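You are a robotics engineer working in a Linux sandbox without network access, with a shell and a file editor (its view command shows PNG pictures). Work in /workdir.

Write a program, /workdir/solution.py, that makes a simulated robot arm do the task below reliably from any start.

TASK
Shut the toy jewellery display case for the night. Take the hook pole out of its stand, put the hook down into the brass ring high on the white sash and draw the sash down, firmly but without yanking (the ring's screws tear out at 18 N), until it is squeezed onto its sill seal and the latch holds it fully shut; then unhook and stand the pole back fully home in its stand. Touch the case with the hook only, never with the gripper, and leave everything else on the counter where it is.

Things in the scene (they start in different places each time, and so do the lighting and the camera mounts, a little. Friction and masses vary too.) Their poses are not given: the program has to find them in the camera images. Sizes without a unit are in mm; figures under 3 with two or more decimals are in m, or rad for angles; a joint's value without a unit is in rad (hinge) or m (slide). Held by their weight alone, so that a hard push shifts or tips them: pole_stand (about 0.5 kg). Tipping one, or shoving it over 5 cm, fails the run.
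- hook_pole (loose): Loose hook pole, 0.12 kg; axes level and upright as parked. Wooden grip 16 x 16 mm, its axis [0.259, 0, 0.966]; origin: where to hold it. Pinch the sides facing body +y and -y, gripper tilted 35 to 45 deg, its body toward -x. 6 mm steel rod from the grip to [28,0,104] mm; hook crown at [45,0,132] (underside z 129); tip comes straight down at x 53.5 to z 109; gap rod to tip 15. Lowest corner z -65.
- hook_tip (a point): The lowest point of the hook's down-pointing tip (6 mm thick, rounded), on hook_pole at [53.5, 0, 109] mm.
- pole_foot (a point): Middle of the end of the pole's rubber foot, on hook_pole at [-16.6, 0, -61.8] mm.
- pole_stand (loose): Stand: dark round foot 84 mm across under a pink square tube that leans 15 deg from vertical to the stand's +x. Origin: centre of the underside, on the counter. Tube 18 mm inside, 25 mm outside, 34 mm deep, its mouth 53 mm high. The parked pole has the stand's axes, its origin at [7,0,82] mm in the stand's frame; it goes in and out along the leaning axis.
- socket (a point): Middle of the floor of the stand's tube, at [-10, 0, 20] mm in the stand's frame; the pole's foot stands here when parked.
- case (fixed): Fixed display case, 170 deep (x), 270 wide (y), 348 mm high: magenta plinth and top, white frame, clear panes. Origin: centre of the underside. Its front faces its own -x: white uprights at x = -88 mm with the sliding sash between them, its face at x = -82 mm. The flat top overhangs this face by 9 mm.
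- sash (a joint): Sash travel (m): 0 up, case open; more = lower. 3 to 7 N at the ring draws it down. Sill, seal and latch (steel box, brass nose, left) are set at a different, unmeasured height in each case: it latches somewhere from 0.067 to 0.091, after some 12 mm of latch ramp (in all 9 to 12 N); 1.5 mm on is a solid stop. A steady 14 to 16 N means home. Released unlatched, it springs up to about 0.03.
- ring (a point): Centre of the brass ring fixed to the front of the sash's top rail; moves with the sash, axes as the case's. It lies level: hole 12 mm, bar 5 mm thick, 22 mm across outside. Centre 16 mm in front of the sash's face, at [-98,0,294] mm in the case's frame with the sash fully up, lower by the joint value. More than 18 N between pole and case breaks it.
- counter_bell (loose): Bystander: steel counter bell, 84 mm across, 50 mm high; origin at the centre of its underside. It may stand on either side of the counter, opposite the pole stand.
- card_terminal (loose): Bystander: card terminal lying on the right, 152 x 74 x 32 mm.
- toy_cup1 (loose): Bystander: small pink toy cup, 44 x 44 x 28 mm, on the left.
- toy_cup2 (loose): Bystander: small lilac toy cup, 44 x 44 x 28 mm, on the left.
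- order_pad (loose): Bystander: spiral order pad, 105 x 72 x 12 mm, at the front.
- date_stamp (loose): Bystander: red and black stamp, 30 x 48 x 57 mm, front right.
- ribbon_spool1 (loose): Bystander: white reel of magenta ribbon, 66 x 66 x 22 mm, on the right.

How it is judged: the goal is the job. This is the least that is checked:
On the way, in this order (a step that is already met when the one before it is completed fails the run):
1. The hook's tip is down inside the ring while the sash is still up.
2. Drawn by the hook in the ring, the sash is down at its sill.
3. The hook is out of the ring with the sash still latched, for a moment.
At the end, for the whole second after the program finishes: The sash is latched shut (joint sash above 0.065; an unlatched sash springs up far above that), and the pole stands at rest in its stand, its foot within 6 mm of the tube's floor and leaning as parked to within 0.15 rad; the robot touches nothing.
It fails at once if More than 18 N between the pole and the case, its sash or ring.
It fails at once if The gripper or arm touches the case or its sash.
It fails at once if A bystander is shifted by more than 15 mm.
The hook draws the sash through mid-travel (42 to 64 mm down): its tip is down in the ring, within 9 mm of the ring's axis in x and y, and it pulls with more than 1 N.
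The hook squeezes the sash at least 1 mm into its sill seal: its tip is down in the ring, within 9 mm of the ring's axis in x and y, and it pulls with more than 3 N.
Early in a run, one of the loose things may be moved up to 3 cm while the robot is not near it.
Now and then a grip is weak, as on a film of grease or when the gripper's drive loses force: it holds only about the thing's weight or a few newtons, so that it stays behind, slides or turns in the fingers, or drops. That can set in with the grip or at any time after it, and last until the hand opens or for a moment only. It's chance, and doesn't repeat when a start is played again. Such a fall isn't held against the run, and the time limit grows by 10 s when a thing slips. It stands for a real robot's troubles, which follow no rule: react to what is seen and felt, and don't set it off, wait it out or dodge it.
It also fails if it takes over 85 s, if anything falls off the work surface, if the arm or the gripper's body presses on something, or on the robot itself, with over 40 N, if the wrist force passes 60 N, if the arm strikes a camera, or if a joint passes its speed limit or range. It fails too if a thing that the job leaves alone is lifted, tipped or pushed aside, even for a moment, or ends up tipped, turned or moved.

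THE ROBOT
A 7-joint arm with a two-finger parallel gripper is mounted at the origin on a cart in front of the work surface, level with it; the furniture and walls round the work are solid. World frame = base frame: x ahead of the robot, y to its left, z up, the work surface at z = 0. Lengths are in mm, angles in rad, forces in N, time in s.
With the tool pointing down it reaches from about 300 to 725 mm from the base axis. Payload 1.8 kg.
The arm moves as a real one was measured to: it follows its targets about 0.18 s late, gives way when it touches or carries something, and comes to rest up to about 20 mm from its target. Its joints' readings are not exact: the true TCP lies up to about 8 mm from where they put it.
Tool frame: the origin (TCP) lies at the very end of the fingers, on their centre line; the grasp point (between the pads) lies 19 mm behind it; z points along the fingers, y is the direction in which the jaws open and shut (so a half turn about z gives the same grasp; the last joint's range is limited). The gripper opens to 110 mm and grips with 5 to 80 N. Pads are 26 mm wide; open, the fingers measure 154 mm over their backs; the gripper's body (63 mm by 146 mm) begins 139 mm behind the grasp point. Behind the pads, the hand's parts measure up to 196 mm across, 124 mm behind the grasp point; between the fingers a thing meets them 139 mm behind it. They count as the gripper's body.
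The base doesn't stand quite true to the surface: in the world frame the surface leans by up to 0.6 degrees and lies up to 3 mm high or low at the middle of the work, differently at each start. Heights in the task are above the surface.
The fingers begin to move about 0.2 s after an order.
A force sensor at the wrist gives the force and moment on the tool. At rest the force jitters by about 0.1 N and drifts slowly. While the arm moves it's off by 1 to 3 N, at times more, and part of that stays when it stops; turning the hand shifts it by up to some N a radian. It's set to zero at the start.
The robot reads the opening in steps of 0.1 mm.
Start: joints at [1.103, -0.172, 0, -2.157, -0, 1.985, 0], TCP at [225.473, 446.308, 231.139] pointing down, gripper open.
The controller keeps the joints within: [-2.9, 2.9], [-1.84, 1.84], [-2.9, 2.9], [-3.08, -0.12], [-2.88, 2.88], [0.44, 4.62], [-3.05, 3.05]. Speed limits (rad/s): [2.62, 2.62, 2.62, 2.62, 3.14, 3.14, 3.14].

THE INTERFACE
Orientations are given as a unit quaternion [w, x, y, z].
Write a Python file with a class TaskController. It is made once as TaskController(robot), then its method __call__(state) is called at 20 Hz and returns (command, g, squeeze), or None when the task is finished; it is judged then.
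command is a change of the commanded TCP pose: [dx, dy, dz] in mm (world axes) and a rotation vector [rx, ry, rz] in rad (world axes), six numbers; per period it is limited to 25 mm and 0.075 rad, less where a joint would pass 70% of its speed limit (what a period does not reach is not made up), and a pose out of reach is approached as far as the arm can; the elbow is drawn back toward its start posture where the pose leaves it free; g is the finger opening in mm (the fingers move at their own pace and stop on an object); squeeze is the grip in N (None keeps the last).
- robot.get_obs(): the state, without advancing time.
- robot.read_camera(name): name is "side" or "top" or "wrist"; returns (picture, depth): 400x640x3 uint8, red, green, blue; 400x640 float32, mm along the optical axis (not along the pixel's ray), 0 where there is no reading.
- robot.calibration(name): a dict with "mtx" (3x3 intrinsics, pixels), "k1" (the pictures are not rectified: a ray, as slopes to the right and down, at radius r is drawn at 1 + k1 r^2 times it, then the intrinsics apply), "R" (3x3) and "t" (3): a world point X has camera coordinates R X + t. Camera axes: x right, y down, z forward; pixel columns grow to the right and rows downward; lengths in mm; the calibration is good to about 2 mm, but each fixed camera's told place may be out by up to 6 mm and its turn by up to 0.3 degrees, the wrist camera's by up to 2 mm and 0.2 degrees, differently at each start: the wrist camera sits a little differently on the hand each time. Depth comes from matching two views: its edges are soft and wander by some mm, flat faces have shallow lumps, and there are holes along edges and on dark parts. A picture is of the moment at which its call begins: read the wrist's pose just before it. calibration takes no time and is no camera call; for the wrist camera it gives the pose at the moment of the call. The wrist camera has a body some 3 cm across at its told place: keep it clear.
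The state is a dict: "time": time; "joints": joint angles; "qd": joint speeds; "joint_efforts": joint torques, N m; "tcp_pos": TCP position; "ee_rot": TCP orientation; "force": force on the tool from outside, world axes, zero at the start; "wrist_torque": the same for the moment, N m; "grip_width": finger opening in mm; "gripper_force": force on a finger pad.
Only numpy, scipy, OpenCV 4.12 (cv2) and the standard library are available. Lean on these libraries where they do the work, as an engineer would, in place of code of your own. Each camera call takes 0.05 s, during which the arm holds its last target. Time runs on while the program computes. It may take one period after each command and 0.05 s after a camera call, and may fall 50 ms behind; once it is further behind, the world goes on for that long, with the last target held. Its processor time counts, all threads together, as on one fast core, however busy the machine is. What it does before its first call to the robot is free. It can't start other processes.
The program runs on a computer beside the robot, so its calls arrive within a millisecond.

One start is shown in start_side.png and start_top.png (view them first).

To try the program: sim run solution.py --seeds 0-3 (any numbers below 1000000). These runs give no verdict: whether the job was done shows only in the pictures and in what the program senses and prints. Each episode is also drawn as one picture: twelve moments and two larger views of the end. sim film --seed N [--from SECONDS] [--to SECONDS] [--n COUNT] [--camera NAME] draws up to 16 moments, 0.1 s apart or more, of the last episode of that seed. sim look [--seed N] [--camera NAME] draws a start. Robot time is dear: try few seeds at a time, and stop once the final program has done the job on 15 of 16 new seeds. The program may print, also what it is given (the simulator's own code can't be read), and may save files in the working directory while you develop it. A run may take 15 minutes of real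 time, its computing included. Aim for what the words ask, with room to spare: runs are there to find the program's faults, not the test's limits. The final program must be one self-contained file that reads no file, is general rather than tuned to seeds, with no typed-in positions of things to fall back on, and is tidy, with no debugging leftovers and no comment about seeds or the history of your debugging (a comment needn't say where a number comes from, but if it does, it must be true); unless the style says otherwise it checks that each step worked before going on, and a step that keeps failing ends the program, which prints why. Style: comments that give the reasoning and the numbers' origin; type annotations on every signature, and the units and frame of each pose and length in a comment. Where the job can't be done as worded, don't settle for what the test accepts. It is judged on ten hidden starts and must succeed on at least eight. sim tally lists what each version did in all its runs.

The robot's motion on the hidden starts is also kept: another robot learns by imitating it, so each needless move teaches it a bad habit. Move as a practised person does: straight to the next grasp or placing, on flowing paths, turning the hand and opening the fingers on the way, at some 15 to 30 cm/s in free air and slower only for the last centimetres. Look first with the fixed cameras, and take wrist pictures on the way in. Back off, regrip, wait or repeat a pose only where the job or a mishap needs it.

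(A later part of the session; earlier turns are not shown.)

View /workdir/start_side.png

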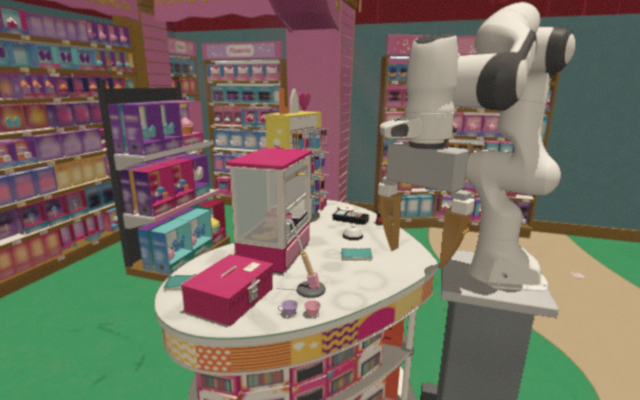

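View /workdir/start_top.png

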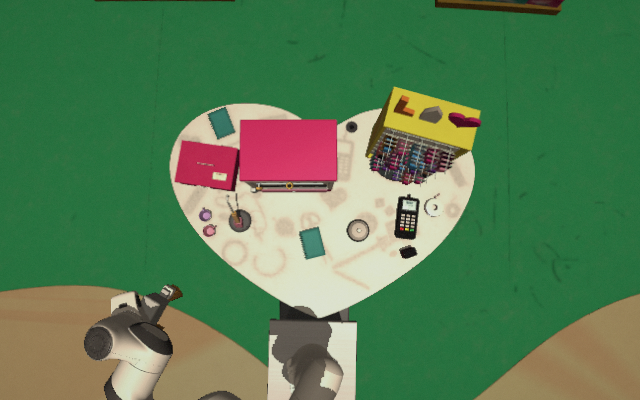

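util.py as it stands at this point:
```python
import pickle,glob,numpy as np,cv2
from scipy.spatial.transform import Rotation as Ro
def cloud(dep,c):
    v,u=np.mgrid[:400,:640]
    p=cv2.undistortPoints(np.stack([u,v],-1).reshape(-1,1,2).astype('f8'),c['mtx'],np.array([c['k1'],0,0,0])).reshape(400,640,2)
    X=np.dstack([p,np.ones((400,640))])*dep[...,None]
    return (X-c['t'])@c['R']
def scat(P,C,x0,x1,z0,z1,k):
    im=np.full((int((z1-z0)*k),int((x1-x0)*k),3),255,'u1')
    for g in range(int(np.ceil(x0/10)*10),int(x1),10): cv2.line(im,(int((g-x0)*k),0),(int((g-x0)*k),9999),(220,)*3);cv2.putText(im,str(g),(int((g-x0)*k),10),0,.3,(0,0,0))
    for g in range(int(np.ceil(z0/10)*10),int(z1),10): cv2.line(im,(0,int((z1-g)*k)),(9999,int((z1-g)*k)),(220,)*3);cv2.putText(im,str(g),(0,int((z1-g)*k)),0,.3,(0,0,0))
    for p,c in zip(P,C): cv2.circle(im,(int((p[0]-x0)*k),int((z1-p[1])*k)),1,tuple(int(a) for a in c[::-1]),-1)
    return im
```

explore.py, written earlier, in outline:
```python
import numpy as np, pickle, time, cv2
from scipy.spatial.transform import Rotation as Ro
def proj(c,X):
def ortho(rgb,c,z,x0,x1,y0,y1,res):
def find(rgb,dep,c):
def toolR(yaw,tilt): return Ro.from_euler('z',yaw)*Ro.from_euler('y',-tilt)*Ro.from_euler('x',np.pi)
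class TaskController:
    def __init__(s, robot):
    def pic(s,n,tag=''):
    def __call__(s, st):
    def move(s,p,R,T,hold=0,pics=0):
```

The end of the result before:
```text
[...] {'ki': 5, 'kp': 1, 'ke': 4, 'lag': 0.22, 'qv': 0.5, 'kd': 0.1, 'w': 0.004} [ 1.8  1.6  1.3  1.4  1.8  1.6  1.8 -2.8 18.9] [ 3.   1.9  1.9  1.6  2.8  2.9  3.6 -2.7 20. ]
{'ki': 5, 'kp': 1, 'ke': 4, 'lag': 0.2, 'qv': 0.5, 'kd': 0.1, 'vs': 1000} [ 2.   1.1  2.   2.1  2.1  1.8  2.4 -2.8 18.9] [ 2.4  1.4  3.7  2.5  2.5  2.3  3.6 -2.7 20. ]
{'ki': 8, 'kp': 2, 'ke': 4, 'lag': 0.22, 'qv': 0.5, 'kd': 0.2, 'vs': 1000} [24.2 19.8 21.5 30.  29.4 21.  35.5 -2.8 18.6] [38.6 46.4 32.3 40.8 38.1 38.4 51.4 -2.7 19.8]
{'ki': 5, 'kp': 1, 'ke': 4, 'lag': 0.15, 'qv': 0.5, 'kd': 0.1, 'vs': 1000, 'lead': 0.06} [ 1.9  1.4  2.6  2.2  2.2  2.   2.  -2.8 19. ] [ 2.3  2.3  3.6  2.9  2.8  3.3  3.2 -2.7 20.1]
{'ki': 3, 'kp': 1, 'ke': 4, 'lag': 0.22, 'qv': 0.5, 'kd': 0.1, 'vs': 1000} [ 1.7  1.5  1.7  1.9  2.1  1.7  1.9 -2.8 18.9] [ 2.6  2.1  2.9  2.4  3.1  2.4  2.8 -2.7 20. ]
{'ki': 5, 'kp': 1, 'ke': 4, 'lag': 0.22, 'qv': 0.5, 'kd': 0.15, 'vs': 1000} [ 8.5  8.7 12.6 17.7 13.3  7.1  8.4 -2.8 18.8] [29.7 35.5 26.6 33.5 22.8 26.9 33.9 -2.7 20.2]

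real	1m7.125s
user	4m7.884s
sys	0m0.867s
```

```bash
cd /workdir; cat > t7.py <<'E'
from util import *
from scipy.optimize import least_squares
import explore
log,pics=pickle.load(open(sorted(glob.glob('data/e_*'))[-1],'rb'))
W={p[1]:p for p in pics if p[0]=='wrist'}
A=np.array([[.966,0,-.259],[0,1,0],[.259,0,.966]])
def box(P,c,h):
    d=abs(P-c)-h;return np.linalg.norm(np.maximum(d,0),axis=1)+np.minimum(d.max(1),0)
def wire(P,L):
    a=L[:-1];d=np.diff(L,axis=0);r=P[:,None]-a;t=np.clip((r*d).sum(2)/(d*d).sum(1),0,1);return np.linalg.norm(r-t[...,None]*d,axis=2).min(1)
def line(s): return np.array([[0,0,0],[28,0,104],[s[3],0,s[4]],[s[5],0,s[6]],[45,0,132],[s[7],0,s[8]],[53.5,0,123],[53.5,0,112]])
def sdf(P,s):
    Q=P@A.T
    return np.minimum.reduce([box(Q,[0,0,(s[0]-64)/2],[8,8,(s[0]+64)/2]),box(Q,[0,0,s[1]/2],[s[2],s[2],s[1]/2]),wire(P,line(s))-3])
s0=np.array([31,40,6.5,33,123,38,130,51,129.])
D=[]
for tag in ('far','near2','ringfar','ring'):
    _,_,st,c,rgb,dep=W[tag];X=cloud(dep,c)
    k=np.ones((3,3),'u1');ok=(dep>0)&(cv2.dilate(dep,k)-cv2.erode(dep,k)<9)
    P=Ro.from_euler('z',np.radians(-11)).inv().apply(X[ok]-[512,-156,0])-[11,0,88]
    m=(abs(P[:,1])<15)&(P[:,0]>-30)&(P[:,0]<90)&(P[:,2]>-18)&(P[:,2]<150);D.append(P[m]);print(m.sum())
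T=lambda P,x:Ro.from_rotvec(x[3:]/100).inv().apply(P-x[:3])
def res(x): return np.concatenate([sdf(T(P,x[9+6*i:15+6*i]),x[:9]) for i,P in enumerate(D)]+[.5*(x[:9]-s0)])
r=least_squares(res,np.r_[s0,[0,-5,0,0,5,0],[0,0,0,0,5,0],[3,0,3,0,5,0],[3,0,3,0,5,0]],loss='soft_l1',f_scale=.7);print(r.x[:9].round(1));print(r.x[9:].reshape(4,6).round(2),r.fun.std())
o=[];o2=[]
for i,tag in enumerate(('far','near2','ringfar','ring')):
    x=r.x[9+6*i:15+6*i];P=T(D[i],x);o.append(scat(P[:,[0,2]],P*0,-20,65,-20,140,5))
    _,_,st,c,rgb,dep=W[tag];L=np.vstack([line(r.x),[53.5,0,109]]);Lw=Ro.from_euler('z',np.radians(-11)).apply(Ro.from_rotvec(x[3:]/100).apply(L)+x[:3]+[11,0,88])+[512,-156,0]
    uv=explore.proj(c,Lw);im=cv2.resize(rgb[...,::-1],None,fx=5,fy=5,interpolation=cv2.INTER_CUBIC);cv2.polylines(im,[((uv+.5)*5).astype('i4')],False,(0,0,255),1);im=cv2.copyMakeBorder(im,300,300,300,300,0)
    u,v=(uv[3]*5+300).astype(int);o2.append(im[v-150:v+300,u-250:u+175])
cv2.imwrite('v.png',np.vstack([np.hstack(o),np.hstack(o2)]))
E
python3 t7.py
```

View /workdir/v.png

```text
591
2163
1196
1486
[ 31.6  40.7   6.3  33.6 125.9  39.1 131.2  52.6 128.3]
[[-0.05 -3.9  -0.02  1.53  7.83  0.3 ]
 [-0.63  0.93 -0.75  0.41  7.7  -2.8 ]
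 [ 3.64 -0.46  2.37 -2.04  7.72 -6.14]
 [ 2.87 -1.23  2.2  -0.29  7.91 -3.34]] 0.6186523774768262
```

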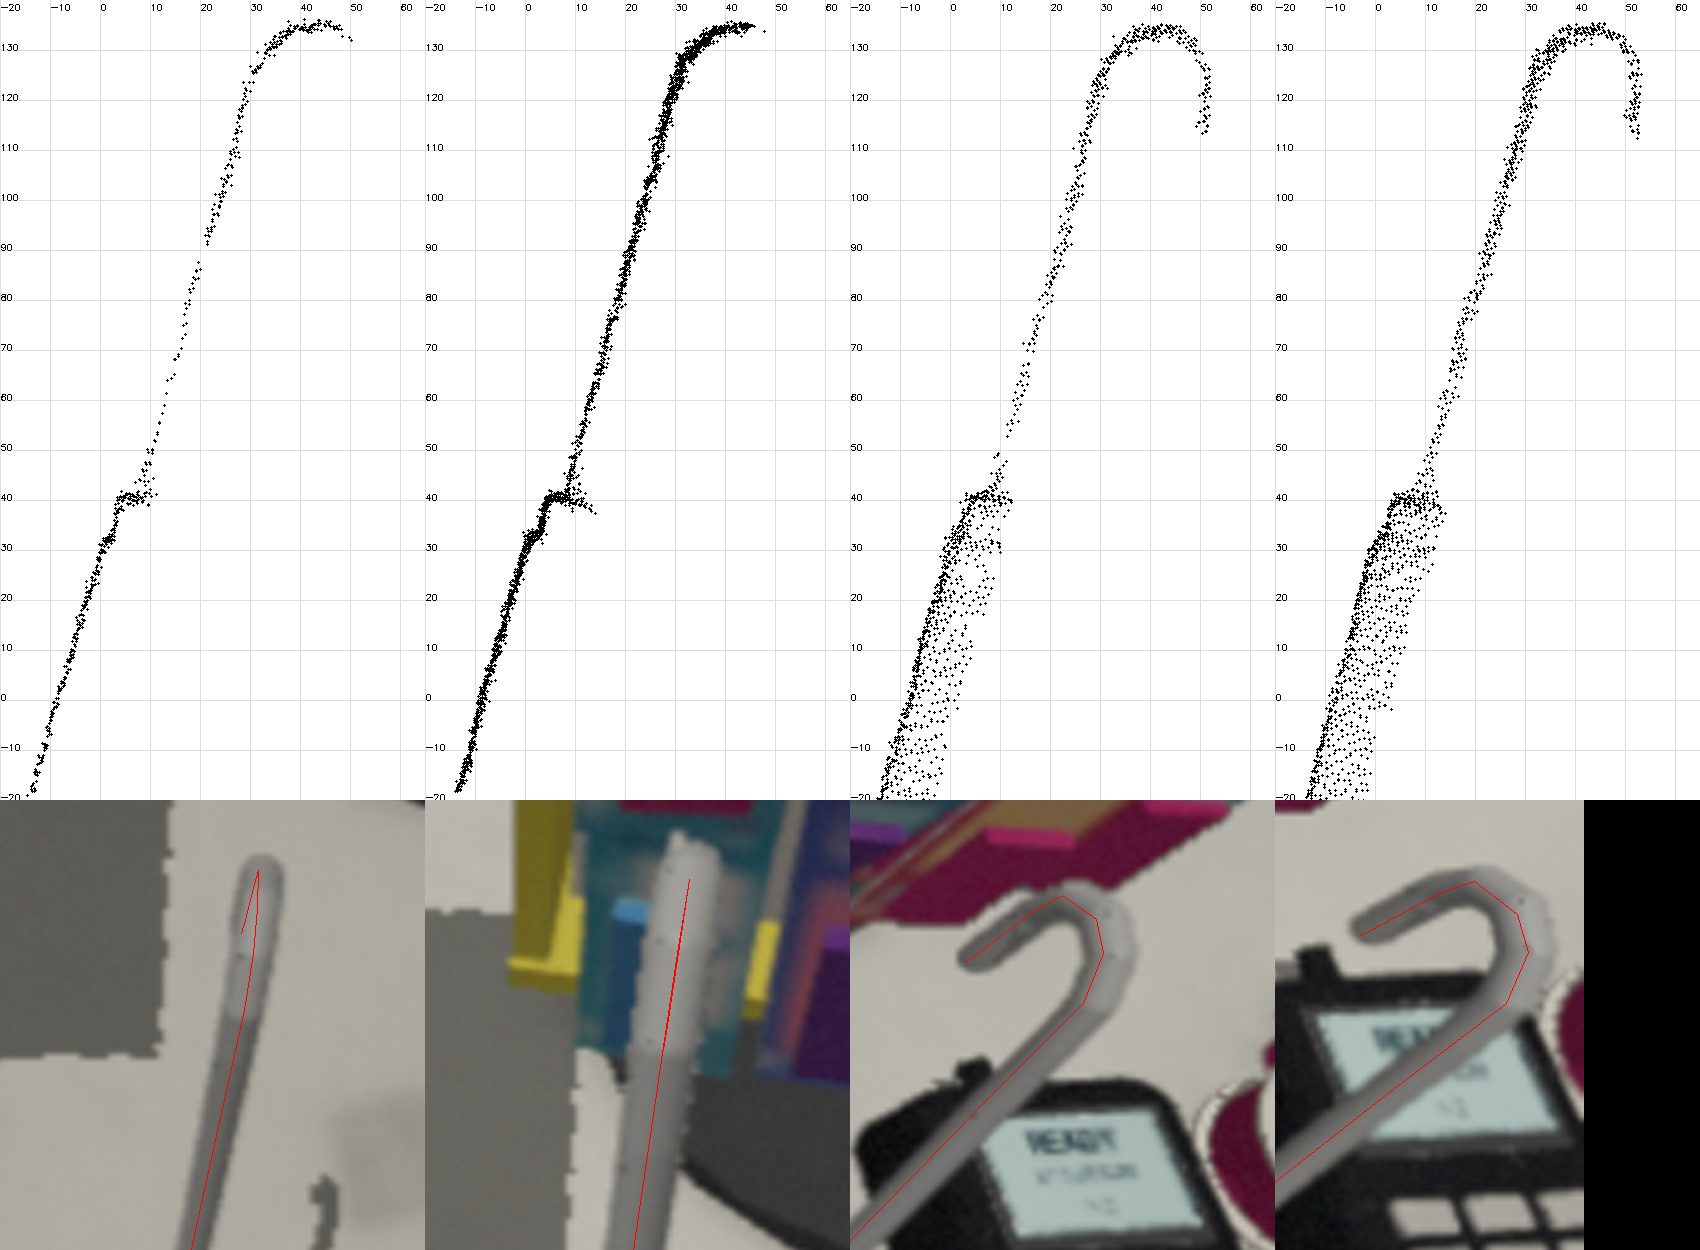

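```bash
cd /workdir; cat > solution.py <<'E'
"""Shut the jewellery case: fetch the hook pole, draw the sash down by its ring, park the pole."""
from __future__ import annotations

from collections import deque
from typing import Any, Callable, Iterator, Sequence

import cv2
import numpy as np
from scipy.interpolate import BSpline
from scipy.optimize import least_squares
from scipy.spatial.transform import Rotation

Array = np.ndarray
Steps = Iterator[None]

PERIOD = 0.05
UP = np.array([0.0, 0.0, 1.0])


def pose(xyz: Sequence[float] = (0, 0, 0), yaw: float = 0.0, pitch: float = 0.0, roll: float = 0.0) -> Array:
    out = np.eye(4)
    out[:3, :3] = Rotation.from_euler("ZYX", [yaw, pitch, roll]).as_matrix()
    out[:3, 3] = xyz
    return out


def inv(frame: Array) -> Array:
    return np.linalg.inv(frame)


def place(frame: Array, points: Array) -> Array:
    return np.asarray(points) @ frame[:3, :3].T + frame[:3, 3]


def local(frame: Array, points: Array) -> Array:
    return (np.asarray(points) - frame[:3, 3]) @ frame[:3, :3]


def minus(a: Array, b: Array) -> Array:
    return np.r_[a[:3, 3] - b[:3, 3], Rotation.from_matrix(a[:3, :3] @ b[:3, :3].T).as_rotvec()]


def plus(frame: Array, step: Array) -> Array:
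    out = frame.copy()
    out[:3, :3] = Rotation.from_rotvec(step[3:]).as_matrix() @ frame[:3, :3]
    out[:3, 3] += step[:3]
    return out


def shifted(frame: Array, offset: Array) -> Array:
    out = frame.copy()
    out[:3, 3] += offset
    return out


def heading(frame: Array) -> float:
    return float(np.arctan2(-frame[0, 1], frame[1, 1]))


def across(vector: Array, axis: Array) -> Array:
    return vector - axis * (vector @ axis)


LEAN = np.radians(15)
SHAFT = pose(pitch=LEAN)
TIP = np.array([53.5, 0, 109])
CROWN = np.array([45.0, 0, 129])
FOOT = np.array([-16.6, 0, -61.8])
WIRE = np.array([[0, 0, 0], [33.6, 0, 125.6], [39, 0, 131], [45, 0, 132], [52.4, 0, 128.3], [53.5, 0, 123], [53.5, 0, 112]])
PARKED = np.array([7.0, 0, 82])
TUBE = pose((-10, 0, 20), pitch=LEAN)
TUBE_DEPTH = 34.0
SLOUCH = np.radians(4.5)
RING_UP = np.array([-98.0, 0, 294])
CASE_HEIGHT = 348.0
HOOK_DEPTH = 17.5
PAD_BACK = 19.0
GRASP_TILT = np.radians(35.5)
OPENING = 50.0
SQUEEZE = 80.0
HOME_FORCE = 15.0


def box_distance(points: Array, centre: Sequence[float], half: Sequence[float]) -> Array:
    over = np.abs(points - centre) - half
    return np.linalg.norm(np.maximum(over, 0), axis=1) + np.minimum(over.max(axis=1), 0)


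def pole_distance(points: Array) -> Array:
    legs = np.diff(WIRE, axis=0)
    rel = points[:, None] - WIRE[:-1]
    along = np.clip(np.einsum("ijk,jk->ij", rel, legs) / (legs ** 2).sum(axis=1), 0, 1)
    rel = rel - along[..., None] * legs
    wire = np.sqrt(np.einsum("ijk,ijk->ij", rel, rel).min(axis=1)) - 3
    shaft = local(SHAFT, points)
    grip = box_distance(shaft, (0, 0, -16.2), (8, 8, 47.8))
    ferrule = box_distance(shaft, (0, 0, 20.3), (6.3, 6.3, 20.3))
    return np.minimum(wire, np.minimum(grip, ferrule))


def stand_distance(points: Array) -> Array:
    rim = np.c_[np.hypot(points[:, 0], points[:, 1]) - 36, points[:, 2] - 9]
    disc = np.linalg.norm(np.maximum(rim, 0), axis=1) + np.minimum(rim.max(axis=1), 0) - 6
    tube = local(TUBE, points)
    wall = np.maximum(box_distance(tube, (0, 0, 12), (12.5, 12.5, 22)), -box_distance(tube, (0, 0, 30), (9, 9, 30)))
    return np.minimum(np.minimum(disc, wall), points[:, 2])


def ring_distance(points: Array) -> Array:
    return np.hypot(np.hypot(points[:, 0], points[:, 1]) - 8.5, points[:, 2]) - 2.5


def thin(points: Array, count: int) -> Array:
    return points[np.linspace(0, len(points) - 1, count).astype(int)] if len(points) > count else points


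def fit_shape(points: Array, distance: Callable[[Array], Array], guess: Array, spread: Sequence[float],
              gates: Sequence[float]) -> tuple[Array, Array]:
    start = local(guess, points)
    spread = np.asarray(spread, float)
    x = np.zeros(6)

    def moved(x: Array, cloud: Array) -> Array:
        return (cloud - x[:3]) @ Rotation.from_rotvec(x[3:]).as_matrix()

    for gate in gates:
        near = thin(start[np.abs(distance(moved(x, start))) < gate], 400)
        if len(near) < 12:
            break

        def residual(x: Array) -> Array:
            return np.r_[distance(moved(x, near)), x / spread]

        def slope(x: Array) -> Array:
            p = moved(x, near)
            d = distance((p + 0.05 * np.eye(4, 3)[:, None]).reshape(-1, 3)).reshape(4, -1)
            normal = (d[:3] - d[3]).T / 0.05
            return np.vstack([-np.c_[normal, np.cross(p, normal)], np.diag(1 / spread)])

        def loss(z: Array) -> Array:
            s = (gate / 3) ** 2
            rho = np.array([s * np.log1p(z / s), 1 / (1 + z / s), 0 * z])
            rho[0, -6:], rho[1, -6:] = z[-6:], 1
            return rho

        x = least_squares(residual, x, slope, loss=loss, x_scale=[1, 1, 1, .01, .01, .01], max_nfev=7, ftol=1e-3).x
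    found = guess @ plus(np.eye(4), x)
    inside = local(found, points)
    return found, inside[np.abs(distance(inside)) < 1.5]


class Camera:
    def __init__(self, robot: Any, name: str) -> None:
        self.robot, self.name = robot, name
        told = robot.calibration(name)
        self.matrix, self.k1 = told["mtx"], told["k1"]
        v, u = np.mgrid[:400, :640].astype(np.float32)
        drawn = np.dstack([(u - self.matrix[0, 2]) / self.matrix[0, 0], (v - self.matrix[1, 2]) / self.matrix[1, 1]]).astype(np.float32)
        r2 = drawn[..., 0] ** 2 + drawn[..., 1] ** 2
        scale = np.ones_like(r2)
        for _ in range(4):
            scale = 1 / (1 + np.float32(self.k1) * r2 * scale ** 2)
        self.rays = np.dstack([drawn * scale[..., None], np.ones_like(r2)])

    def shoot(self) -> View:
        state, told = self.robot.get_obs(), self.robot.calibration(self.name)
        return View(self, state, told, *self.robot.read_camera(self.name))


class View:
    def __init__(self, camera: Camera, state: dict, told: dict, picture: Array, depth: Array) -> None:
        self.camera, self.picture, self.depth = camera, picture, depth
        self.tcp, self.opening, self.joints = tcp_pose(state), state["grip_width"], state["joints"]
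        self.eye = np.eye(4)
        self.eye[:3, :3], self.eye[:3, 3] = told["R"].T, -told["R"].T @ told["t"]
        self.hsv = cv2.cvtColor(picture, cv2.COLOR_RGB2HSV)
        jump = cv2.morphologyEx(depth, cv2.MORPH_GRADIENT, np.ones((3, 3), np.uint8))
        self.solid = (depth > 0) & (jump < 6 + 0.015 * depth)

    def pixels(self, points: Array) -> Array:
        p = local(self.eye, points)
        ray = p[..., :2] / np.maximum(p[..., 2:], 1)
        ray = ray * (1 + self.camera.k1 * np.minimum((ray ** 2).sum(axis=-1, keepdims=True), 2))
        return ray * np.diag(self.camera.matrix)[:2] + self.camera.matrix[:2, 2]

    def cloud(self, frame: Array, low: Sequence[float], high: Sequence[float], mask: Array | None = None) -> Array:
        corners = np.stack(np.meshgrid(*zip(low, high)), axis=-1).reshape(-1, 3)
        uv = self.pixels(place(frame, corners))
        (u0, v0), (u1, v1) = np.clip([uv.min(axis=0) - 3, uv.max(axis=0) + 4], 0, [640, 400]).astype(int)
        window = np.s_[v0:v1, u0:u1]
        keep = (self.solid if mask is None else mask)[window]
        p = place((inv(frame) @ self.eye).astype(np.float32), self.camera.rays[window][keep] * self.depth[window][keep, None])
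        points = place(frame, p[((p > low) & (p < high)).all(axis=1)])
        x, y, z = local(self.tcp, points).T
        fingers = (z < 5) & (x < 16 - 0.2 * z) & (np.abs(y) < 105) & ((np.abs(y) > self.opening / 2 - 6) | (self.opening < 25))
        return points[~(fingers | (z < -115) & (x < 50))]

    def plan(self, image: Array, height: float, xs: Array, ys: Array) -> Array:
        grid = np.stack(np.meshgrid(xs, ys, [height], indexing="ij"), axis=-1)[:, :, 0]
        return cv2.remap(image, self.pixels(grid).astype(np.float32), None, cv2.INTER_LINEAR)


def tcp_pose(state: dict) -> Array:
    out = np.eye(4)
    out[:3, :3] = Rotation.from_quat(state["ee_rot"], scalar_first=True).as_matrix()
    out[:3, 3] = state["tcp_pos"]
    return out


def find_case(top: View) -> Array | None:
    xs, ys = np.arange(350, 1000, 2.0), np.arange(-450, 450, 2.0)
    hue, saturation, _ = cv2.split(cv2.cvtColor(top.plan(top.picture, CASE_HEIGHT, xs, ys), cv2.COLOR_RGB2HSV))
    height = top.eye[2, 3] + top.depth * (top.camera.rays @ top.eye[2, :3].astype(np.float32))
    level = top.plan(((np.abs(height - CASE_HEIGHT) < 60) | (top.depth == 0)).astype(np.uint8), CASE_HEIGHT, xs, ys)
    mask = (((hue > 150) | (hue < 3)) & (saturation > 100) & (level > 0)).astype(np.uint8)
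    outlines, _ = cv2.findContours(cv2.morphologyEx(mask, cv2.MORPH_OPEN, np.ones((9, 9), np.uint8)), cv2.RETR_EXTERNAL, cv2.CHAIN_APPROX_NONE)
    if not outlines:
        return None
    column, row = max(outlines, key=cv2.contourArea)[:, 0].T
    centre, sides, angle = cv2.minAreaRect(np.c_[xs[row], ys[column]].astype(np.float32))
    if np.abs(np.sort(sides) - (182, 282)).max() > 25:
        return None
    return pose((*centre, 0), np.radians((angle + 45) % 90 - 45))


def find_stand(top: View) -> Array | None:
    xs, ys = np.arange(250, 720, 2.0), np.arange(-450, 450, 2.0)
    hsv = cv2.cvtColor(top.plan(top.picture, 12, xs, ys), cv2.COLOR_RGB2HSV).astype(np.float32)
    radius = 2 * np.hypot(*np.mgrid[-27:28, -27:28])

    def band(image: Array, inner: float, outer: float) -> Array:
        kernel = ((radius >= inner) & (radius < outer)).astype(np.float32)
        return cv2.filter2D(image, -1, kernel / kernel.sum())

    light = np.log(hsv[..., 2] + 10)
    chroma = hsv[..., 1] * hsv[..., 2] / 255
    darker = band(light, 45, 53) - band(light, 26, 39)
    richer = (band(chroma, 0, 14) - 2 * band(chroma, 28, 39)) / band(hsv[..., 2] + 10, 0, 39)
    score = np.minimum(darker, 3 * richer)
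    row, column = np.unravel_index(score.argmax(), score.shape)
    if score[row, column] < 0.2:
        return None
    near = np.arange(-50, 50.0)
    hue, saturation, _ = cv2.split(cv2.cvtColor(top.plan(top.picture, 105, xs[row] + near, ys[column] + near), cv2.COLOR_RGB2HSV))
    wood = np.argwhere((hue > 7) & (hue < 28) & (saturation > 90))
    if len(wood) < 30:
        return None
    dx, dy = near[0] + wood.mean(axis=0)
    return pose((xs[row], ys[column], 0), np.arctan2(dy, dx))


def find_parked(view: View, stand: Array) -> tuple[Array, Array] | None:
    """Pole and stand."""
    around = thin(view.cloud(stand, (-80, -80, -20), (80, 80, 20)), 2000)
    points = view.cloud(stand, (-50, -60, 62), (115, 60, 235))
    if len(around) < 200 or len(points) < 100:
        return None
    counter = np.percentile(around[:, 2], 30)
    height = points[:, 2] - counter
    low, high = points[(height > 68) & (height < 115)], points[(height > 165) & (height < 215)]
    if min(len(low), len(high)) < 20:
        return None
    low, high = np.median(low, axis=0), np.median(high, axis=0)
    yaw = np.arctan2(high[1] - low[1], high[0] - low[0])
    guess = pose((*low[:2], counter + PARKED[2]), yaw, SLOUCH) @ pose((3, 0, 0))
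    pole, matched = fit_shape(thin(points[height > 62], 900), pole_distance, guess, (5, 5, 5, 0.004, 0.03, 0.1), (12, 4))
    if len(matched) < 0.6 * min((height > 62).sum(), 900):
        return None
    guess = pose((*pole[:2, 3], counter), heading(pole)) @ pose((-10, 0, 0))
    points = view.cloud(guess, (-52, -52, -8), (52, 52, 60))
    points = points[pole_distance(local(pole, points)) > 1.5]
    tube = points[:, 2] > counter + 19
    points = np.vstack([thin(points[tube], 300), thin(points[~tube], 400)])
    return pole, fit_shape(points, stand_distance, guess, (3, 3, 3, 0.01, 0.01, 0.005), (6, 3))[0]


def find_held(view: View, held: Array) -> Array | None:
    guess = view.tcp @ held
    points = thin(view.cloud(guess, (-25, -14, 5), (60, 14, 150)), 900)
    pole, matched = fit_shape(points, pole_distance, guess, (3, 1, 3, 0.005, 0.05, 0.003), (8, 3))
    counts = np.histogram(matched[:, 2], (20, 45, 85, 120, 140))[0]
    return inv(view.tcp) @ pole if counts.min() >= 8 else None


def find_ring(view: View, ring: Array, reach: float, pole: Array) -> Array | None:
    brass = cv2.inRange(view.hsv, (12, 85, 40), (32, 255, 255)) > 0
    points = view.cloud(ring, (-30, -30, -reach), (30, 30, reach), brass & view.solid)
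    points = local(ring, points[pole_distance(local(pole, points)) > 2])
    if len(points) < 40:
        return None
    front = np.percentile(points[:, 0], 3)
    points = points[points[:, 0] < front + 17]
    guess = pose((front + 9, np.percentile(points[:, 1], (3, 97)).mean(), np.median(points[:, 2]) - 2))
    found, matched = fit_shape(points, ring_distance, guess, (5, 5, 5, 1e-3, 1e-3, 1e-3), (5, 2.5))
    if min((matched[:, 1] > 4).sum(), (matched[:, 1] < -4).sum()) < 12 or len(matched) < 0.6 * len(points):
        return None
    return ring @ pose(found[:3, 3])


LINKS = [pose((a, -d * np.sin(twist), d * np.cos(twist)), roll=twist) for a, d, twist in zip(
    (0, 0, 0, 82.5, -82.5, 0, 88), (333, 0, 316, 0, 384, 0, 0), np.radians((0, -90, 90, 90, -90, 90, 90)))]
HAND_LENGTH = 241.3
JOINT_STIFFNESS = np.array([40.0, 30, 50, 25, 35, 25, 10])
FLANGE_STIFFNESS = np.repeat([400.0, 15], 3)
JOINT_FRICTION = np.array([0.8, 1, 0.9, 1, 0.85, 0.5, 0.5])
LAG = 0.22


def jacobian(joints: Array) -> tuple[Array, Array]:
    frame, frames = np.eye(4), []
    for link, c, s in zip(LINKS, np.cos(joints), np.sin(joints)):
        frame = frame @ link @ np.array([[c, -s, 0, 0], [s, c, 0, 0], [0, 0, 1, 0], [0, 0, 0, 1]])
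        frames.append(frame)
    axes, origins = np.array(frames)[:, :3, 2], np.array(frames)[:, :3, 3]
    flange = origins[-1] + 107 * axes[-1]
    tcp = flange + HAND_LENGTH * axes[-1]
    return np.c_[np.cross(axes, tcp - origins), axes].T, np.c_[np.cross(axes, flange - origins) / 1000, axes].T


class Arm:
    def __init__(self, state: dict) -> None:
        self.target = self.sent = tcp_pose(state)
        self.trail = deque([(state["time"] - 1, self.target)], maxlen=10)
        self.time = state["time"] - PERIOD
        self.sliding, self.offset, self.error, self.owed = np.zeros(7), np.zeros(6), np.zeros(6), np.zeros(6)
        self.forces = deque(maxlen=8)
        self.zero = np.zeros(3)
        self.load = 0.0
        self.soft_point: Array | None = None
        self.opening = state["grip_width"]
        self.sense(state)

    def sense(self, state: dict) -> None:
        self.state = state
        self.tcp = tcp_pose(state)
        self.dt = float(np.clip(state["time"] - self.time, PERIOD, 2 * PERIOD))
        self.forces.append(state["force"])
        self.force = np.mean(list(self.forces)[-2:], axis=0) - self.zero
        self.jacobian, flange = jacobian(state["joints"] + 0.15 * state["qd"])
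        self.inverse = np.linalg.pinv(self.jacobian)
        self.give = self.jacobian @ inv(np.diag(JOINT_STIFFNESS) + flange.T @ (FLANGE_STIFFNESS[:, None] * flange))

    def tare(self) -> None:
        self.zero = np.mean(self.forces, axis=0)
        self.force = np.zeros(3)

    def stiffen(self) -> None:
        """Back to position control."""
        self.soft_point = None
        self.target = self.sent = self.tcp
        self.trail = deque([(self.time - 1, self.target)], maxlen=10)
        self.error = np.zeros(6)

    def command(self) -> Array:
        self.time = self.state["time"]
        self.trail.append((self.time, self.target))
        times, gaps = zip(*[(t, minus(target, self.tcp)) for t, target in self.trail])
        error = np.array([np.interp(self.time - LAG, times, gap) for gap in np.transpose(gaps)])
        step, self.sent = minus(self.target, self.sent), self.target
        self.load += 0.4 * ((0 if self.soft_point is None else max(self.force[2], 0)) - self.load)
        lever = self.tcp[:3, :3] @ self.soft_point if self.soft_point is not None else np.zeros(3)
        rise = np.r_[UP, np.cross(lever, UP)]
        sag = self.give @ self.jacobian.T @ rise / 1000
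        if self.soft_point is not None:
            error[2] -= rise @ error
            sag[2] -= rise @ sag
        else:
            sag[:] = 0
        rate, self.error = (error - self.error) / self.dt, error
        gain = 1 / (1 + (np.linalg.norm(step[:3]) / self.dt / 100) ** 2)
        drift = self.state["qd"] - self.inverse @ self.jacobian @ self.state["qd"]
        turn = self.inverse @ (step + 4 * gain * error * self.dt) + drift * self.dt
        self.sliding = np.clip(self.sliding + turn / 0.002, -1, 1)
        offset = self.give @ (0.8 * JOINT_FRICTION * self.sliding) + gain * (0.6 * error + 0.05 * rate) - sag * self.load
        self.owed += step + 3 * gain * error * self.dt + offset - self.offset
        self.offset = offset
        excess = max(1, np.linalg.norm(self.owed[:3]) / 24, np.linalg.norm(self.owed[3:]) / 0.07, np.abs(self.inverse @ self.owed).max() / 0.08)
        command = self.owed / excess
        self.owed = self.owed - command
        return command


class Failure(Exception):
    pass


def hand_at(frame: Array, tilt: float) -> Array:
    return frame @ pose(pitch=-tilt, roll=np.pi) @ pose((0, 0, PAD_BACK))


class TaskController:
    def __init__(self, robot: Any) -> None:
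        self.robot = robot
        self.arm = Arm(robot.get_obs())
        self.wrist, self.top = Camera(robot, "wrist"), Camera(robot, "top")
        self.looked = -np.inf
        self.job = self.shut_case()

    def __call__(self, state: dict) -> tuple[Array, float, float] | None:
        self.arm.sense(state)
        try:
            next(self.job)
        except StopIteration:
            return None
        except Failure as failure:
            print(f"Giving up: {failure}")
            return None
        return self.arm.command(), self.arm.opening, SQUEEZE

    def note(self, *what: Any) -> None:
        pass

    @property
    def now(self) -> float:
        return self.arm.state["time"]

    def look(self, camera: Camera) -> View:
        view = camera.shoot()
        self.arm.sense(self.robot.get_obs())
        self.looked = self.now
        return view

    def glance(self, watch: Callable[[View], None] | None, every: float = 0.25) -> None:
        if watch and self.now - self.looked >= every - 1e-3:
            watch(self.look(self.wrist))

    def glide(self, plan: Callable[[], list[Array]], speeds: Sequence[float], watch: Callable[[View], None] | None = None,
              each: Callable[[], None] | None = None) -> Steps:
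        arm, start = self.arm, self.arm.target

        def corners() -> Array:
            return np.array([np.zeros(6)] + [minus(corner, start) for corner in plan()])

        shape = corners()
        n = len(shape)
        degree = min(2, n - 1)
        basis = BSpline(np.r_[[0] * degree, np.linspace(0, 1, n - degree + 1), [1] * degree], np.eye(n), degree)
        u = np.linspace(0, 1, 200)
        lengths = np.linalg.norm(np.diff(basis(u) @ shape, axis=0) * [1, 1, 1, 250, 250, 250], axis=1) + 1e-6
        path = np.r_[0, np.cumsum(lengths)]
        limit = np.exp(basis(u) @ np.log(speeds))
        limit[[0, -1]] = 0
        speed = np.sqrt((limit ** 2 + 2 * 600 * np.abs(path[:, None] - path)).min(axis=1))
        times = np.r_[0, np.cumsum(2 * lengths / (speed[1:] + speed[:-1]))]
        clock, pace = 0.0, 1.0
        while True:
            self.glance(watch)
            if each:
                each()
            fresh = corners()
            shape += (fresh - shape) * arm.dt / 0.2
            here, ahead = basis(np.interp([clock, clock + PERIOD], times, u)) @ shape
            allowed = np.clip(np.interp(clock, times, speed) / 120, 0.5, 1.3)
            pace = min(1, pace + 0.1, allowed * PERIOD / (np.abs(arm.inverse @ (ahead - here)).max() + 1e-9))
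            clock += arm.dt * pace
            arm.target = plus(start, basis(np.interp(clock, times, u)) @ shape)
            yield
            if clock >= times[-1] and np.abs(fresh[-1, :3] - shape[-1, :3]).max() < 0.5:
                return

    def pause(self, seconds: float) -> Steps:
        until = self.now + seconds
        while self.now < until - 1e-3:
            yield

    def settle(self, point: Array, tolerance: float, axis: Array) -> Steps:
        """Wait till the point (tool frame) is on target."""
        until = self.now + 1.2
        while self.now < until:
            miss = place(self.arm.target, point) - place(self.arm.tcp, point)
            if np.linalg.norm(across(miss, axis)) < tolerance and abs(miss @ axis) < 4:
                return
            yield

    def see_parked(self, view: View) -> None:
        found = find_parked(view, self.stand)
        if found:
            self.pole, self.stand = found
            self.seen_parked = self.now
        self.note("parked", found)

    def see_held(self, view: View) -> None:
        held = find_held(view, self.held)
        self.note("held", held)
        if held is None:
            raise Failure("lost the pole")
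        self.held = held

    def see_ring(self, view: View) -> None:
        self.see_held(view)
        ring = find_ring(view, self.ring, 45, view.tcp @ self.held)
        self.note("ring", ring)
        if ring is not None:
            self.ring, self.seen_ring = ring, self.now

    def carrying(self, pole: Array) -> Array:
        return pole @ inv(self.held)

    def over_ring(self, back: float, up: float) -> Array:
        return self.carrying(pose(self.ring[:3, 3], self.pull_yaw) @ pose(np.array([-back, 0, up]) - TIP))

    def over_socket(self, out: float, pitch: float = 0.0) -> Array:
        return self.carrying(pose(place(self.stand @ TUBE, (0, 0, out)), heading(self.stand), pitch) @ pose(-FOOT))

    def shut_case(self) -> Steps:
        top = self.look(self.top)
        self.case, self.stand = find_case(top), find_stand(top)
        if self.case is None or self.stand is None:
            raise Failure("not found")
        self.ring = self.case @ pose(RING_UP)
        self.pole = self.stand @ pose(PARKED + (3, 0, 0), pitch=SLOUCH)
        yield from self.take_pole()
        yield from self.hook_ring()
        yield from self.draw_sash()
        yield from self.park_pole()

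    def take_pole(self) -> Steps:
        arm = self.arm
        start = arm.target
        arm.opening = OPENING

        def plan() -> list[Array]:
            grip = pose(self.pole[:3, 3], heading(self.pole))
            above = hand_at(grip @ pose((-40, 0, 110)), np.radians(18))
            half = plus(start, minus(above, start) / 2)
            half[:2, 3] *= np.hypot(*above[:2, 3]) / np.hypot(*half[:2, 3])
            return [half, above, hand_at(grip @ pose((-20, 0, 30)), GRASP_TILT - 0.04), hand_at(grip, GRASP_TILT)]

        def watch(view: View) -> None:
            self.see_parked(view)

        yield from self.glide(plan, (300, 300, 220, 110, 50), watch)
        yield from self.settle(np.zeros(3), 1.0, arm.tcp[:3, 2])
        self.see_parked(self.look(self.wrist))
        arm.tare()
        arm.opening = 0
        until = self.now + 2
        while self.now < until and not (arm.state["gripper_force"] > 40):
            yield
        self.held = inv(arm.tcp) @ self.pole
        self.see_held(self.look(self.wrist))
        self.note("grasped", arm.state["grip_width"])

    def hook_ring(self) -> Steps:
        arm = self.arm
        bearing = np.arctan2(self.ring[1, 3], self.ring[0, 3])
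        side = np.sign(heading(self.stand) - np.arctan2(self.stand[1, 3], self.stand[0, 3]))
        self.pull_yaw = np.clip(bearing + side * np.radians(20), heading(self.case) - 0.45, heading(self.case) + 0.45)
        self.note("pull_yaw", self.pull_yaw, bearing, heading(self.case))
        out = [self.over_socket(18, SLOUCH / 2), self.over_socket(40, SLOUCH / 2), self.over_socket(85, SLOUCH)]

        def plan() -> list[Array]:
            return out + [self.over_ring(60, 22), self.over_ring(20, 15), self.over_ring(0, 14), self.over_ring(0, 8)]

        yield from self.glide(plan, (50, 60, 90, 220, 220, 100, 40, 30), self.see_ring)
        yield from self.settle(place(self.held, TIP), 1.2, UP)
        self.note("over ring")

    def draw_sash(self) -> Steps:
        arm = self.arm
        arm.tare()
        arm.soft_point = place(self.held, CROWN)
        start, steady = self.now, 0.0
        while steady < 0.4:
            self.glance(self.see_ring, 0.35 if arm.force[2] < 9 else 1.0)
            pull = np.linalg.norm(arm.force)
            speed = min(4.5 * (HOME_FORCE - pull), 40)
            side = across(arm.force, UP)
            side *= max(0, 1 - 1.5 / (np.linalg.norm(side) + 1e-9))
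            arm.target = shifted(arm.target, (2 * side - speed * UP) * arm.dt)
            steady = steady + arm.dt if pull > 14 else 0
            if self.now - start > 12:
                raise Failure("no home")
            yield
        self.see_ring(self.look(self.wrist))
        self.note("home")
        while arm.force[2] > 2.5:
            arm.target = shifted(arm.target, min(10 * arm.force[2], 70) * UP * arm.dt)
            yield
        self.note("unloaded")
        arm.stiffen()

    def park_pole(self) -> Steps:
        arm = self.arm
        self.see_ring(self.look(self.wrist))
        out = [self.over_ring(0, 0), self.over_ring(0, 16), self.over_ring(35, 50)]

        def plan() -> list[Array]:
            return out + [self.over_socket(75, SLOUCH / 2), self.over_socket(50, SLOUCH / 2), self.over_socket(41, SLOUCH / 2)]

        yield from self.glide(plan, (50, 60, 100, 200, 160, 60, 30), self.see_ring)
        axis = (self.stand @ TUBE)[:3, 2]
        foot = place(self.held, FOOT)
        yield from self.settle(foot, 0.6, axis)
        self.see_held(self.look(self.wrist))
        arm.tare()
        self.note("over socket")
        while arm.force @ axis < 3.5:
            self.glance(self.see_held, 0.5)
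            side = across(arm.force, axis)
            side *= max(0, 1 - 0.8 / (np.linalg.norm(side) + 1e-9))
            arm.target = shifted(arm.target, (3 * side - 20 * axis) * arm.dt)
            yield
        out = local(self.stand @ TUBE, place(arm.tcp, foot))
        self.note("seated", out)
        arm.stiffen()
        if out[2] > 5:
            raise Failure("not seated")
        arm.opening = OPENING
        while arm.state["grip_width"] < 30:
            yield
        grip = pose(place(arm.target, (0, 0, -PAD_BACK)), heading(self.stand))
        yield from self.glide(lambda: [hand_at(grip @ pose((-25, 0, 45)), GRASP_TILT - 0.15)], (150, 150))
        self.see_parked(self.look(self.wrist))
E
cat > devtail.py <<'E'

# ---- development recorder ----
import pickle as _pk, time as _tm, os as _os
_Base = TaskController
class _Rob:
    def __init__(s, r, pics): s.r, s.pics = r, pics
    def __getattr__(s, k): return getattr(s.r, k)
    def read_camera(s, n):
        st, c = s.r.get_obs(), s.r.calibration(n); im = s.r.read_camera(n)
        _pk.dump(('pic', (n, '', st, c, im[0], im[1])), s.pics, protocol=5); s.pics.flush(); return im
class TaskController(_Base):
    def __init__(s, robot):
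        s.f = open('/workdir/data/r_%d_%d.pkl' % (_tm.time() * 1000, _os.getpid()), 'wb'); print(s.f.name); s.n = 0
        _Base.__init__(s, _Rob(robot, s.f))
    def note(s, *w):
        _pk.dump(('note', (s.now, w)), s.f)
        if w[0] not in ('held', 'ring', 'parked'): print('%.2f' % s.now, *[np.round(x, 2) if not isinstance(x, str) else x for x in w])
    def __call__(s, st):
        t0 = _tm.process_time(); out = _Base.__call__(s, st); a = s.arm
        _pk.dump(('log', dict(a.state, target=a.target, err=a.error, F=a.force, cmd=out[0] if out else np.zeros(6), g=a.opening, cpu=_tm.process_time() - t0)), s.f); s.f.flush()
        return out
E
cat > rec.py <<'E'
import pickle,glob,numpy as np,cv2
import solution as S
def files(): return sorted(glob.glob('/workdir/data/r_*'))
def load(f=-1):
    if isinstance(f,int): f=files()[f]
    o={'pic':[],'note':[],'log':[]}
    with open(f,'rb') as h:
        while 1:
            try:k,v=pickle.load(h)
            except Exception:break
            o[k].append(v)
    return o
_c={}
def view(p):
    n,_,st,c,rgb,dep=p
    key=(n,c['k1'])
    if key not in _c:
        class R:
            def calibration(s,n):return c
        _c[key]=S.Camera(R(),n)
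    return S.View(_c[key],st,c,rgb,dep)
def show(T): return None if T is None else np.r_[T[:3,3],np.degrees(S.Rotation.from_matrix(T[:3,:3]).as_euler('ZYX'))].round(1)
E
cat > t8.py <<'E'
from rec import *
import time
np.set_printoptions(suppress=True,linewidth=200)
log,pics=pickle.load(open(sorted(glob.glob('data/e_*'))[-1],'rb'))
t=time.time();top=view(pics[0]);case=S.find_case(top);st=S.find_stand(top);print(show(case),show(st),time.time()-t)
for p in pics[2:]:
    view(p);t=time.time();v=view(p);r=S.find_parked(v,st);t1=time.time();ring=S.find_ring(v,case@S.pose(S.RING_UP),45,np.eye(4))
    print(p[1],r and [show(x) for x in r],show(ring),round(t1-t,3),round(time.time()-t1,3))
E
OMP_NUM_THREADS=1 python3 t8.py
```

```text
[734.6  21.9   0.   -8.5   0.    0. ] [ 496.  -330.     0.   103.3    0.     0. ] 0.3158719539642334
mov None None 0.002 0.001
mov None None 0.002 0.001
mov None None 0.004 0.001
mov None None 0.006 0.001
mov None None 0.008 0.001
far None None 0.008 0.001
mov None None 0.008 0.001
mov None None 0.009 0.001
mov None None 0.011 0.001
near None None 0.011 0.001
near2 None None 0.012 0.001
ringfar None [636.1  40.9 283.4  -8.5   0.    0. ] 0.005 0.007
ring None [636.4  40.2 283.3  -8.5   0.    0. ] 0.005 0.006
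low None None 0.003 0.001
```

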